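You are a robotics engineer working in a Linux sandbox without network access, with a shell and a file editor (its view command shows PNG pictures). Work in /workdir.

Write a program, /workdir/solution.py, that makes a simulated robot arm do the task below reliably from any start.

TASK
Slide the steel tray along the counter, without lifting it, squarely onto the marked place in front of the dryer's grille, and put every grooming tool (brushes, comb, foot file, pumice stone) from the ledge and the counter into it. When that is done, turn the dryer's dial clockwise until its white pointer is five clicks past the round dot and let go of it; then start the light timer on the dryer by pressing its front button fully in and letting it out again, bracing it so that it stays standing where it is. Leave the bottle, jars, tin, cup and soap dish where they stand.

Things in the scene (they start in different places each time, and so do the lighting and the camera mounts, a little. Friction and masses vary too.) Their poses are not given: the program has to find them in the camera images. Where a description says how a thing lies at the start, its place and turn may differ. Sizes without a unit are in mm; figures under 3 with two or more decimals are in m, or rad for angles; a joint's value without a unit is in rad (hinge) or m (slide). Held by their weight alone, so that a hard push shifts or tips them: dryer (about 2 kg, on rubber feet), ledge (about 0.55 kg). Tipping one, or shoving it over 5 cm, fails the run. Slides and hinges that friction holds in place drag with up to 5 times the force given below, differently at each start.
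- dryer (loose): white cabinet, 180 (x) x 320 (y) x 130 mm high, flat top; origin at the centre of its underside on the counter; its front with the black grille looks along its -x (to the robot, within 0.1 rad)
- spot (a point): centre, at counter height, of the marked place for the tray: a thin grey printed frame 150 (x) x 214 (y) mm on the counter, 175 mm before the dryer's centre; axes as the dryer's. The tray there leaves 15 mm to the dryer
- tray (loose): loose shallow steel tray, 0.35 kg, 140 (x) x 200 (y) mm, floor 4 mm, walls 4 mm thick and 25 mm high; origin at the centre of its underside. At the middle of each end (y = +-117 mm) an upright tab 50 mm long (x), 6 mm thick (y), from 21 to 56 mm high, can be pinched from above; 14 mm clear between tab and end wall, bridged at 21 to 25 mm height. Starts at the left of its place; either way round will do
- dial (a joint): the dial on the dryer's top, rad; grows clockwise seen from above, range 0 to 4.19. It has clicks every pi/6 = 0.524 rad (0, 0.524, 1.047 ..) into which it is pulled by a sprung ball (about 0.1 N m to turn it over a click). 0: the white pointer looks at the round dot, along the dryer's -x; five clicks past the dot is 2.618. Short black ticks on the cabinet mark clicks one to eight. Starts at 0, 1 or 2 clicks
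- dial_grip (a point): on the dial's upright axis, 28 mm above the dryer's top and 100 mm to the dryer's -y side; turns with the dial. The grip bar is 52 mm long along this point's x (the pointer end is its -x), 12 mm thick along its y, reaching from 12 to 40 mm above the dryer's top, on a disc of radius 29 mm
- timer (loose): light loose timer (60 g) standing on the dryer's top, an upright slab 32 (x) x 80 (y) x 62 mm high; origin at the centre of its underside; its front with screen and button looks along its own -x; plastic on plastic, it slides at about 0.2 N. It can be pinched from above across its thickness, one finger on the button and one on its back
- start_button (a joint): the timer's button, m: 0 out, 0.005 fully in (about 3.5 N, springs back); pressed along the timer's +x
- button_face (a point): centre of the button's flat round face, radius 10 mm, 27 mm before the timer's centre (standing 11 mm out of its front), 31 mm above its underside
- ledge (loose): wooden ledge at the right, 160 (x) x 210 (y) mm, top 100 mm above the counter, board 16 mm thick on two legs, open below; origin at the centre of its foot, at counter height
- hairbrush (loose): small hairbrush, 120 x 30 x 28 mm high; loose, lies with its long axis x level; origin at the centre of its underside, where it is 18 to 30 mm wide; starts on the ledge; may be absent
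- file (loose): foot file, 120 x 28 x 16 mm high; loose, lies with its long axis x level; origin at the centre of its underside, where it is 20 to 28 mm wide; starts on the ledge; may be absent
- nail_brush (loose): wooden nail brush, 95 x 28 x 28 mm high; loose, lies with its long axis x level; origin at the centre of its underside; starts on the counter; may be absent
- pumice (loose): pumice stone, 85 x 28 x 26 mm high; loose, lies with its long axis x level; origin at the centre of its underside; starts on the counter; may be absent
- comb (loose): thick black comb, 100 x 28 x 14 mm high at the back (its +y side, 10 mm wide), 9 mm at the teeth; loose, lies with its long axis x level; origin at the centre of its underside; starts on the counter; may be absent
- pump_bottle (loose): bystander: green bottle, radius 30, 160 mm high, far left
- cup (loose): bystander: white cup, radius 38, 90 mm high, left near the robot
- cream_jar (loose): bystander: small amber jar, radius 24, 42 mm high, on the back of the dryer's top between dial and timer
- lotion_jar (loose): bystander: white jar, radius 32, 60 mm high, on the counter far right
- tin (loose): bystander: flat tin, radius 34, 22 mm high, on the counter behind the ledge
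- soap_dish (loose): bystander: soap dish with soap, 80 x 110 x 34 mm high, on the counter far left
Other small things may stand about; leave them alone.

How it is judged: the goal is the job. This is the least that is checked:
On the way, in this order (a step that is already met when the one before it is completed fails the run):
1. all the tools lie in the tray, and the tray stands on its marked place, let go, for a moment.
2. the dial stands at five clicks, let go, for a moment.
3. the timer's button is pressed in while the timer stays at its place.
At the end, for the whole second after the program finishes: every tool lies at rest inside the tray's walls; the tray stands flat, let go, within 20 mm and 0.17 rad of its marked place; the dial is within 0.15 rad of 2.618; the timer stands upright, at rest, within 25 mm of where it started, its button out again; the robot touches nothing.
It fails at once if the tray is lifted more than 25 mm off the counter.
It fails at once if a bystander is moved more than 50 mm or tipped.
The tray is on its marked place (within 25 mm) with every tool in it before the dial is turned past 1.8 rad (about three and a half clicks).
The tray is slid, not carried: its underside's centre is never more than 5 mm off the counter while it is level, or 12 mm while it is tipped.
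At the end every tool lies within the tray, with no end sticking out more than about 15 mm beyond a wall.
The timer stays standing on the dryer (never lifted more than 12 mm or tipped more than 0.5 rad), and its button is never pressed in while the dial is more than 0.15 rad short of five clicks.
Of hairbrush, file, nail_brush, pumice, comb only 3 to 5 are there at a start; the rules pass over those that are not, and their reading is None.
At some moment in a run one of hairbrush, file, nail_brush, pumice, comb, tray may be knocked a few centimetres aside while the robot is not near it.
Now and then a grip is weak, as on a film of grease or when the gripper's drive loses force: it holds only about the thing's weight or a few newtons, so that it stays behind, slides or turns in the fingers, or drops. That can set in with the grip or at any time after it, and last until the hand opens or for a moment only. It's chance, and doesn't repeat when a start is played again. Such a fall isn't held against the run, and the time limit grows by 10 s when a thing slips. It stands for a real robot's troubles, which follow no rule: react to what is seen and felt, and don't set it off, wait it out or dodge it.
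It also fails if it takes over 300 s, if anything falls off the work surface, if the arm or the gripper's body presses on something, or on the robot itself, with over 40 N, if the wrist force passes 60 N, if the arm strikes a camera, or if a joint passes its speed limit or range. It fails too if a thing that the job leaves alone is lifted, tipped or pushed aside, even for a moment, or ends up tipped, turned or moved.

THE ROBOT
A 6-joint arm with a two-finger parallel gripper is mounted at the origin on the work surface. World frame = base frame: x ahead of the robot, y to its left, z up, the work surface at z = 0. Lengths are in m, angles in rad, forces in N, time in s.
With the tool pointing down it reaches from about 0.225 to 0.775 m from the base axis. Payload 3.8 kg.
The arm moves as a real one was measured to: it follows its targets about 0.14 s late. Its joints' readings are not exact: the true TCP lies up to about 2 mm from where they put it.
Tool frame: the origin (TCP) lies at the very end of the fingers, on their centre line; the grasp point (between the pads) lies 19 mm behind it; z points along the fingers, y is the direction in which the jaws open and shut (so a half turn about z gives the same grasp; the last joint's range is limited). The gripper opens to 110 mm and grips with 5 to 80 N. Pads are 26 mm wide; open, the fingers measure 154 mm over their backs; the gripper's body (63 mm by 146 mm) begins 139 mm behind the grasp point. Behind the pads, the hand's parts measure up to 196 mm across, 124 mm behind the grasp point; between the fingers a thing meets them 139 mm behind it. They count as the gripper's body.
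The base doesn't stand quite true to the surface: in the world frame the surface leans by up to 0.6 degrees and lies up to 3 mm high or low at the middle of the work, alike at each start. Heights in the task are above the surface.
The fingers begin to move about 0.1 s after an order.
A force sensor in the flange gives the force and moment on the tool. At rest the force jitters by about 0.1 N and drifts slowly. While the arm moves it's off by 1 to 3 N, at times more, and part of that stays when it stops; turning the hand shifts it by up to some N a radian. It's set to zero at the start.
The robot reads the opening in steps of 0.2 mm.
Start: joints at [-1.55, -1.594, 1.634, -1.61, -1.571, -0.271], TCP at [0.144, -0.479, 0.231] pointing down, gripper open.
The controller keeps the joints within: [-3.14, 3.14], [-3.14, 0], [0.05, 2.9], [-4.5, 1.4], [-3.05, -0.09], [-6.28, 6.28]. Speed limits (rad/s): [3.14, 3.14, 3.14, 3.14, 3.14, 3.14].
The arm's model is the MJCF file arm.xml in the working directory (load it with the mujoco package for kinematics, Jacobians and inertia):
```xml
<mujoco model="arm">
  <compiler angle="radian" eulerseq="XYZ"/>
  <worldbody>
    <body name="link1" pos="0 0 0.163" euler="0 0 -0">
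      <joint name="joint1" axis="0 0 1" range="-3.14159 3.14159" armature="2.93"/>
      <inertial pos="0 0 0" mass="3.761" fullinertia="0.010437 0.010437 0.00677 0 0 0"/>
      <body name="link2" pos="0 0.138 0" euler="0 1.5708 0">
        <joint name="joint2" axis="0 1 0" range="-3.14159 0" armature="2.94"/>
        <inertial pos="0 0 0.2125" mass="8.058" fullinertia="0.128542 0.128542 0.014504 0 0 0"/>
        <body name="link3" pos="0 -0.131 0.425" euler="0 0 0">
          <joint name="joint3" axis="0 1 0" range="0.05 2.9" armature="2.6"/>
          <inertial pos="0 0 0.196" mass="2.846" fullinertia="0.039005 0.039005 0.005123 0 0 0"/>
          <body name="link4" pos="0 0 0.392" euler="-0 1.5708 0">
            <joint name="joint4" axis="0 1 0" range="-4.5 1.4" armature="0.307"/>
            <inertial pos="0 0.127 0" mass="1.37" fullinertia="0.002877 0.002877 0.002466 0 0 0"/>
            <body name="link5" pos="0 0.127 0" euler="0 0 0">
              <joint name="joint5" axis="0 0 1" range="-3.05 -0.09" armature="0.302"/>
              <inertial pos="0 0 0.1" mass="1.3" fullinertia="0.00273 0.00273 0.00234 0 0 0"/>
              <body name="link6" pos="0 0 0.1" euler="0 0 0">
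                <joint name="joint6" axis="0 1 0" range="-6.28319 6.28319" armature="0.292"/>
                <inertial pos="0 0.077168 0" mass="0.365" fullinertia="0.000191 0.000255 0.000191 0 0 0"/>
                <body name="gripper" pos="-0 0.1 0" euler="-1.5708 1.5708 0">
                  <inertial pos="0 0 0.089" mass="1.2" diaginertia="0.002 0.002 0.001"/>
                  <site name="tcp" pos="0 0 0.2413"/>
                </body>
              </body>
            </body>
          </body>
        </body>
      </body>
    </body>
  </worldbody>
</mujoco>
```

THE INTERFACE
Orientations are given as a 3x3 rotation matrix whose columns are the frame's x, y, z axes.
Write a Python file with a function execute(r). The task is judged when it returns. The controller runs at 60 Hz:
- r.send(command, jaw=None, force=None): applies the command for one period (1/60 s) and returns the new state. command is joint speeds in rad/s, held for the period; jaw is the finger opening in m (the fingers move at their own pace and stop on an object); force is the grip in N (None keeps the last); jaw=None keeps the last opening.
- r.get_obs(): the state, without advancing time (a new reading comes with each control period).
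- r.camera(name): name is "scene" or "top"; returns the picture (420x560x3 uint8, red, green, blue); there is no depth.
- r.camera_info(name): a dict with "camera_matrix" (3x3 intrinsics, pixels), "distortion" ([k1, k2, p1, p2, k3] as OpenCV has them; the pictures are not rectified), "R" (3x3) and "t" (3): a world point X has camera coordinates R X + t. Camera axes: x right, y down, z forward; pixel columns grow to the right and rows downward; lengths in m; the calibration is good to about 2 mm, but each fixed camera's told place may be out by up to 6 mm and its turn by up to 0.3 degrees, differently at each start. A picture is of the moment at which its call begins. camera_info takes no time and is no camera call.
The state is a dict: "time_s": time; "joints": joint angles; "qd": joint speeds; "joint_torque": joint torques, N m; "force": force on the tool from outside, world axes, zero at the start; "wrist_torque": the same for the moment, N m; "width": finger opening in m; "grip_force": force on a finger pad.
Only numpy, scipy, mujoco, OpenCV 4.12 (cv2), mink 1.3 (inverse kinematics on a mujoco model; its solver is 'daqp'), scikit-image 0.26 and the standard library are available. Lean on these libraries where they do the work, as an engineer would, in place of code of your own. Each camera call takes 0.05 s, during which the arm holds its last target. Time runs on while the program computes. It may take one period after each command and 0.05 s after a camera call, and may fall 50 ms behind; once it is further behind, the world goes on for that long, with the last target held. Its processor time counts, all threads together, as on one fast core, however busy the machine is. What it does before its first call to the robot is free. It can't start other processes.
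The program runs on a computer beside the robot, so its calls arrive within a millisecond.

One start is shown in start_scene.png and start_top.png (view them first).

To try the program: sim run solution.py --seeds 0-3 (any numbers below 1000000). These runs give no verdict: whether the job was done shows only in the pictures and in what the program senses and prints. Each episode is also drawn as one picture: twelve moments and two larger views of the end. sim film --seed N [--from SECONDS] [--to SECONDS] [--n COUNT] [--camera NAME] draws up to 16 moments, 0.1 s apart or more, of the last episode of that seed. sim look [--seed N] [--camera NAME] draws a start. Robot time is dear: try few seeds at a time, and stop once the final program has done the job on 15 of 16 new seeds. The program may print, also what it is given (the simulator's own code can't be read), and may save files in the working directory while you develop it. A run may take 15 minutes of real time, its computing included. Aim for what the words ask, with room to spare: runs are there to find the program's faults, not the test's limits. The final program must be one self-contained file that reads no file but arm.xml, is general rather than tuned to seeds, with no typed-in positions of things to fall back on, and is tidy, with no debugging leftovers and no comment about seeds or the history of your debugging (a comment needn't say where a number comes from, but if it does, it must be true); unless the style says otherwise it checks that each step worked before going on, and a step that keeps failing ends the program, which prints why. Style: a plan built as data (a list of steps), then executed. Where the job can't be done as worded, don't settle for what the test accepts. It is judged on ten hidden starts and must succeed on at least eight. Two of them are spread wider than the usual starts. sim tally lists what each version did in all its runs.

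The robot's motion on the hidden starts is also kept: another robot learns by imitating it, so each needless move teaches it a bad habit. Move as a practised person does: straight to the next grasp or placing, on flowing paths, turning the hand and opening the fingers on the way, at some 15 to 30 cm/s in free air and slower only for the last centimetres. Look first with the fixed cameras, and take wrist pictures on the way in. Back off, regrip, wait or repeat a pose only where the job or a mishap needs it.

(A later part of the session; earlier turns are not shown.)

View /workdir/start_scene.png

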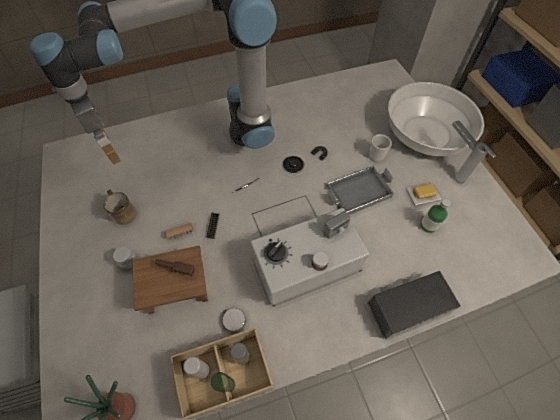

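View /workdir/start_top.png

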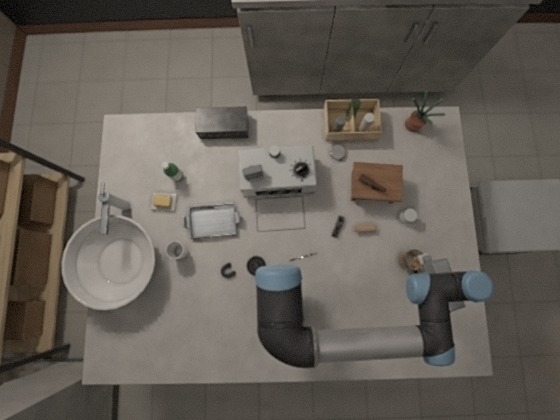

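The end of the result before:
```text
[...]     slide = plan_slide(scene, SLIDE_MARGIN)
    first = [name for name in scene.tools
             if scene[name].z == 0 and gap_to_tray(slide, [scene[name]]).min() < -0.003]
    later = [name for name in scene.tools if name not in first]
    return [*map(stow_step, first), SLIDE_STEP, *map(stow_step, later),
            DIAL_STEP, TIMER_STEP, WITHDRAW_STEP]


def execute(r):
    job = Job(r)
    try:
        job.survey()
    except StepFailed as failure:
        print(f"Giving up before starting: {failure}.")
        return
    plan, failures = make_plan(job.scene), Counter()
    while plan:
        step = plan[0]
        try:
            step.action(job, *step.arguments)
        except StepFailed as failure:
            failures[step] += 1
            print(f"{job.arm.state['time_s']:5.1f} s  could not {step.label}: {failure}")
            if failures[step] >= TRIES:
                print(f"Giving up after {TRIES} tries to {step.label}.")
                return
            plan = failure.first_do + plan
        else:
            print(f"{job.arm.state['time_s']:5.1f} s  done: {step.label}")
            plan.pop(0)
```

```bash
cd /workdir; export OPENBLAS_NUM_THREADS=1 OMP_NUM_THREADS=1 PYTHONUNBUFFERED=1
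awk 'length>100' solution.py; timeout 1500 python dev/dry.py 'data/gn[0-2]*.pkl' 2>&1 | tail -30; cat dev/fin.py
```

```text
n000 T 41.0 vmax 1.30 q6 -0.4..2.5 q3min 1.10 ikerr 0.0000 room 0.010 0.012 zmax 0.23 gaps [(13.0, 1.03), (13.2, 0.06), (18.9, 1.7), (24.7, 1.32), (27.7, 0.1), (30.0, 2.01), (30.1, 0.1), (34.5, 1.22)]
n005 T 39.7 vmax 1.30 q6 -1.0..2.3 q3min 1.20 ikerr 0.0000 room 0.030 0.007 zmax 0.23 gaps [(7.5, 0.05), (12.5, 0.72), (17.4, 1.22), (22.7, 1.51), (27.8, 1.79), (27.9, 0.08), (32.4, 2.19), (37.9, 0.09)]
n044 T 38.4 vmax 1.30 q6 -1.4..2.3 q3min 1.18 ikerr 0.0001 room 0.030 0.007 zmax 0.23 gaps [(12.1, 1.12), (14.7, 0.06), (16.8, 1.74), (17.0, 0.18), (21.5, 1.75), (26.1, 2.02), (26.3, 0.07), (30.7, 1.79)]
n081 T 37.3 vmax 1.56 q6 -2.0..2.5 q3min 1.09 ikerr 0.0001 room 0.027 0.006 zmax 0.23 gaps [(13.5, 0.8), (18.9, 1.35), (21.7, 0.17), (24.5, 1.15), (30.0, 1.27), (35.6, 0.07)]
n114 T 28.4 vmax 1.51 q6 -2.0..2.2 q3min 1.21 ikerr 0.0000 room 0.011 0.030 zmax 0.23 gaps [(12.5, 0.33), (17.0, 0.65), (21.1, 0.81)]
n125 T 29.1 vmax 1.42 q6 -1.0..2.3 q3min 1.09 ikerr 0.0001 room 0.030 0.030 zmax 0.23 gaps [(11.5, 0.96), (16.6, 1.49), (21.3, 1.36), (27.3, 0.05)]
n143 T 36.5 vmax 1.66 q6 -1.9..2.5 q3min 1.08 ikerr 0.0001 room 0.017 0.006 zmax 0.23 gaps [(10.8, 0.05), (13.2, 0.58), (13.4, 0.17), (19.0, 0.61), (24.1, 0.85), (28.5, 0.82), (34.9, 0.08)]
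n162 T 30.9 vmax 1.75 q6 -0.9..2.3 q3min 1.31 ikerr 0.0001 room 0.029 0.030 zmax 0.23 gaps [(12.8, 0.9), (18.2, 1.16), (22.6, 1.55), (29.2, 0.07)]
n194 T 42.1 vmax 1.50 q6 -1.1..2.3 q3min 1.28 ikerr 0.0000 room 0.030 0.009 zmax 0.23 gaps [(7.7, 0.05), (12.9, 0.67), (18.1, 1.64), (23.3, 1.94), (28.5, 1.78), (33.6, 0.9)]
n220 T 35.7 vmax 1.44 q6 -1.5..2.4 q3min 1.16 ikerr 0.0001 room 0.021 0.030 zmax 0.24 gaps [(12.0, 0.89), (17.8, 1.36), (17.9, 0.06), (23.1, 1.66), (27.2, 1.72), (34.0, 0.06)]
n222 T 33.0 vmax 1.40 q6 -1.3..2.5 q3min 1.07 ikerr 0.0000 room 0.030 0.030 zmax 0.24 gaps [(12.5, 0.99), (18.9, 1.67), (24.8, 1.33), (31.1, 0.07)]
n238 T 42.6 vmax 1.44 q6 -0.8..2.4 q3min 1.08 ikerr 0.0000 room 0.029 0.022 zmax 0.23 gaps [(7.4, 0.06), (13.1, 0.7), (13.2, 0.11), (18.8, 1.79), (23.5, 1.54), (29.0, 2.51), (34.5, 1.89)]
n263 T 40.5 vmax 1.36 q6 -1.9..2.3 q3min 1.25 ikerr 0.0000 room 0.017 0.008 zmax 0.23 gaps [(12.8, 0.52), (13.0, 0.05), (18.3, 1.01), (23.4, 1.21), (28.5, 1.55), (28.7, 0.06), (33.6, 1.94), (38.7, 0.05)]
n266 T 32.9 vmax 1.47 q6 -1.6..2.3 q3min 1.22 ikerr 0.0000 room 0.030 0.030 zmax 0.23 gaps [(13.6, 0.67), (19.2, 0.86), (24.6, 1.08), (30.9, 0.06)]
import sys,glob,cv2,numpy as np,os
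rows=[]
for s in sys.argv[1:]:
    f=max(glob.glob('/workdir/pics/film_*_%s.png'%s),key=os.path.getmtime); im=cv2.imread(f)
    a=im[675+90:675+320,110:470]; b=im[675+130:675+360,600+110:600+470]
    r=cv2.resize(np.hstack([a,b]),None,fx=2.4,fy=2.4,interpolation=cv2.INTER_CUBIC).astype(float)
    r=np.clip(r*215/np.percentile(r,80),0,255).astype(np.uint8); cv2.putText(r,s,(5,25),0,.9,(0,0,255),2); rows.append(r)
cv2.imwrite('/tmp/f.png',np.vstack(rows))
```

```bash
cd /workdir; cp solution.py dev/sol_e.py; sim run dev/wrap.py --seeds 241-242 2>&1 | tail -50
```

```text
seed 241: ran (60.01 s, 7.99 s of it while the program computed)
  peaks (forces smoothed over 0.04 s; joint_speed as a share of its limit): {'wrist_N': 9.05, 'joint_speed': 0.51}
  printed:
      8.7 s  done: slide the tray onto its place
     13.8 s  done: put the file in the tray
     17.8 s  could not put the hairbrush in the tray: the tool slipped out of the fingers
     22.6 s  done: put the hairbrush in the tray
     28.7 s  done: put the comb in the tray
     36.3 s  done: put the pumice in the tray
     42.5 s  done: put the nail_brush in the tray
     42.5 s  could not turn the dial to five clicks: the tray is not ready
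     44.9 s  done: slide the tray onto its place
     49.8 s  done: turn the dial to five clicks
     53.6 s  done: start the timer
     55.5 s  done: withdraw and check
    log 9028
seed 242: ran (56.53 s, 5.04 s of it while the program computed)
  peaks (forces smoothed over 0.04 s; joint_speed as a share of its limit): {'wrist_N': 7.53, 'joint_speed': 0.41}
  printed:
      9.4 s  done: slide the tray onto its place
     13.1 s  could not put the file in the tray: the tool slipped out of the fingers
     20.9 s  done: put the file in the tray
     22.4 s  could not put the hairbrush in the tray: the hairbrush seems to have moved
     27.6 s  done: put the hairbrush in the tray
     33.3 s  done: put the comb in the tray
     40.0 s  done: put the pumice in the tray
     45.2 s  done: put the nail_brush in the tray
     49.9 s  done: turn the dial to five clicks
     53.3 s  done: start the timer
     54.9 s  done: withdraw and check
    log 2317
seed 241 drawn, picture: /workdir/pics/film_224_241.png
seed 242 drawn, picture: /workdir/pics/film_224_242.png
2 run
```

```bash
cd /workdir; python dev/fin.py 241 242
```

View /tmp/f.png

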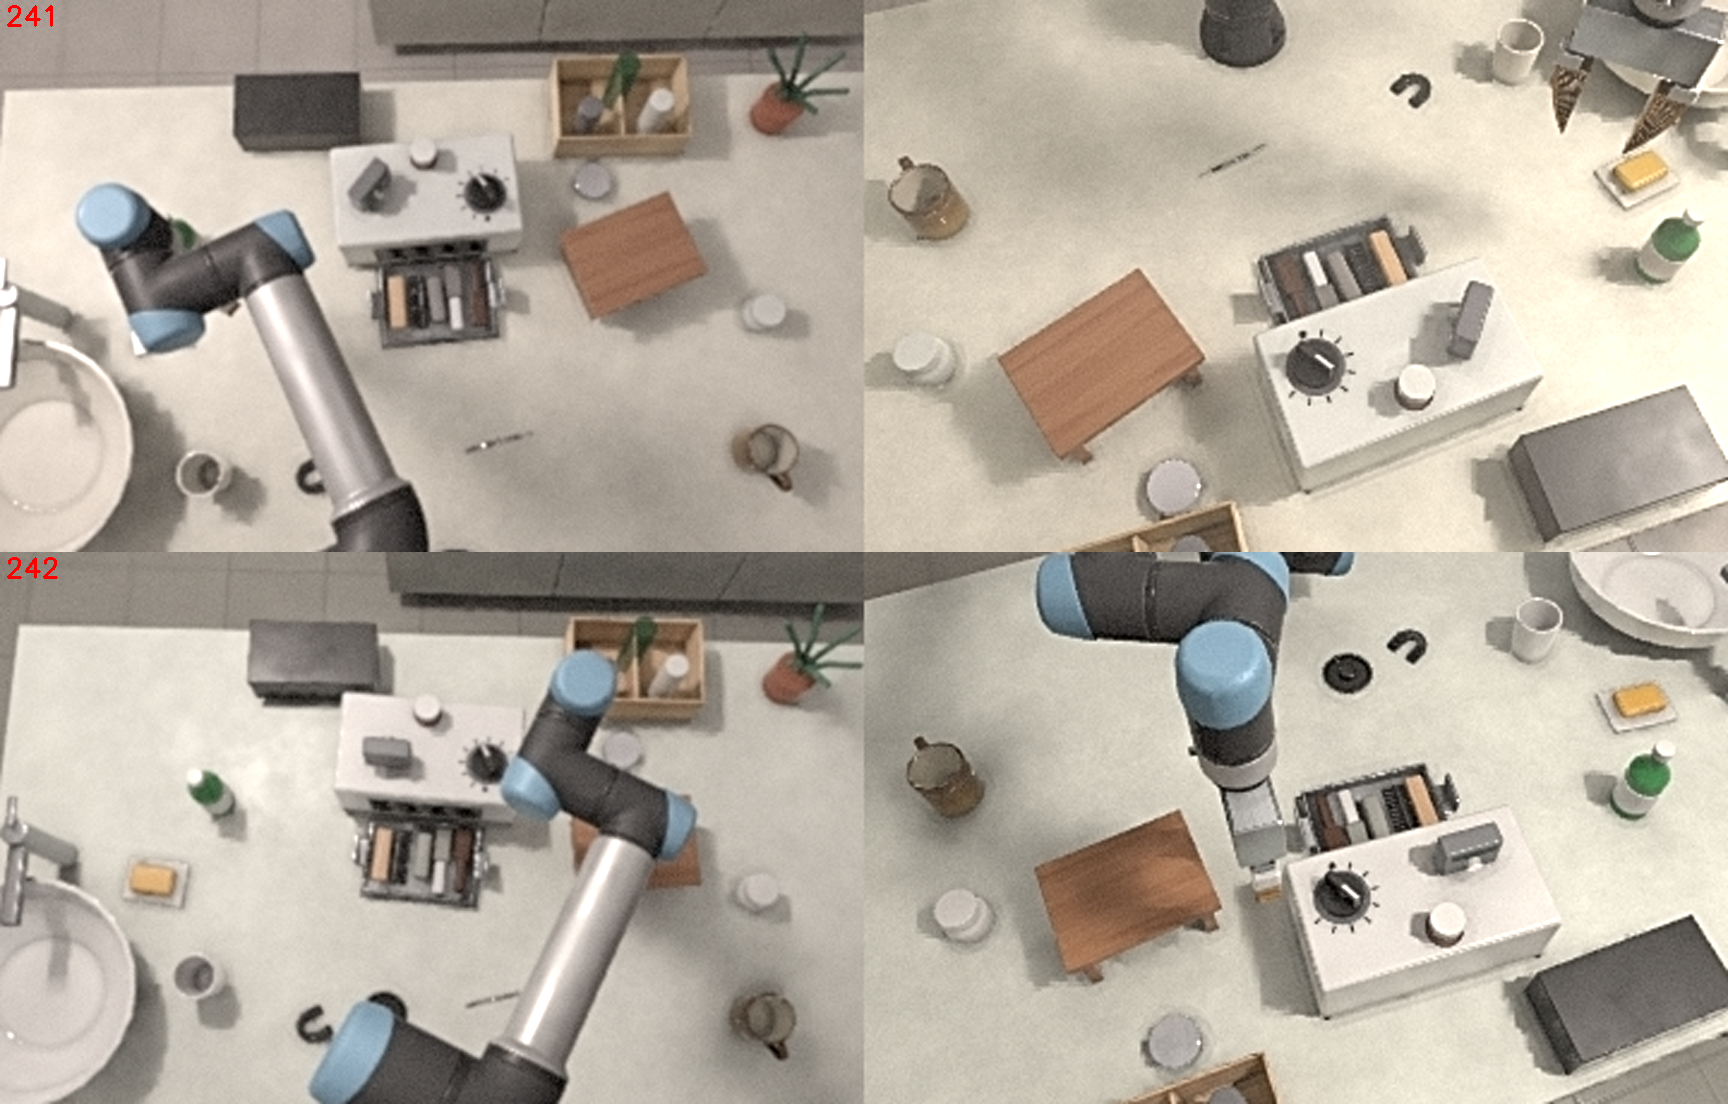

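```bash
cd /workdir; sim run solution.py --seeds 250-253 2>&1 | tail -80; python dev/fin.py 250 251 252 253
```

View /tmp/f.png

```text
seed 250: ran (39.57 s, 3.82 s of it while the program computed)
  peaks (forces smoothed over 0.04 s; joint_speed as a share of its limit): {'wrist_N': 8.84, 'joint_speed': 0.49}
  printed:
      9.6 s  done: slide the tray onto its place
     15.6 s  done: put the file in the tray
     21.4 s  done: put the hairbrush in the tray
     27.4 s  done: put the comb in the tray
     32.1 s  done: turn the dial to five clicks
     36.3 s  done: start the timer
     38.2 s  done: withdraw and check
seed 251: ran (41.89 s, 4.06 s of it while the program computed)
  peaks (forces smoothed over 0.04 s; joint_speed as a share of its limit): {'wrist_N': 11.32, 'joint_speed': 0.47}
  printed:
      9.8 s  done: slide the tray onto its place
     16.7 s  done: put the file in the tray
     23.4 s  done: put the comb in the tray
     29.5 s  done: put the nail_brush in the tray
     34.2 s  done: turn the dial to five clicks
     38.4 s  done: start the timer
     40.5 s  done: withdraw and check
seed 252: ran (48.65 s, 7.8 s of it while the program computed)
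  peaks (forces smoothed over 0.04 s; joint_speed as a share of its limit): {'wrist_N': 4.65, 'joint_speed': 0.41}
  printed:
     10.3 s  done: slide the tray onto its place
     15.6 s  done: put the file in the tray
     17.4 s  could not put the hairbrush in the tray: the hairbrush seems to have moved
     22.4 s  done: put the hairbrush in the tray
     29.4 s  done: put the comb in the tray
     36.3 s  done: put the pumice in the tray
     41.4 s  done: turn the dial to five clicks
     44.6 s  done: start the timer
     46.4 s  done: withdraw and check
seed 253: ran (49.68 s, 3.73 s of it while the program computed)
  peaks (forces smoothed over 0.04 s; joint_speed as a share of its limit): {'wrist_N': 4.94, 'joint_speed': 0.51}
  printed:
     10.0 s  done: slide the tray onto its place
     15.2 s  done: put the file in the tray
     20.8 s  done: put the hairbrush in the tray
     26.6 s  done: put the comb in the tray
     32.2 s  done: put the pumice in the tray
     37.4 s  done: put the nail_brush in the tray
     42.7 s  done: turn the dial to five clicks
     46.2 s  done: start the timer
     48.1 s  done: withdraw and check
seed 250 drawn, picture: /workdir/pics/film_228_250.png
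seed 251 drawn, picture: /workdir/pics/film_228_251.png
seed 252 drawn, picture: /workdir/pics/film_228_252.png
seed 253 drawn, picture: /workdir/pics/film_228_253.png
4 run
```

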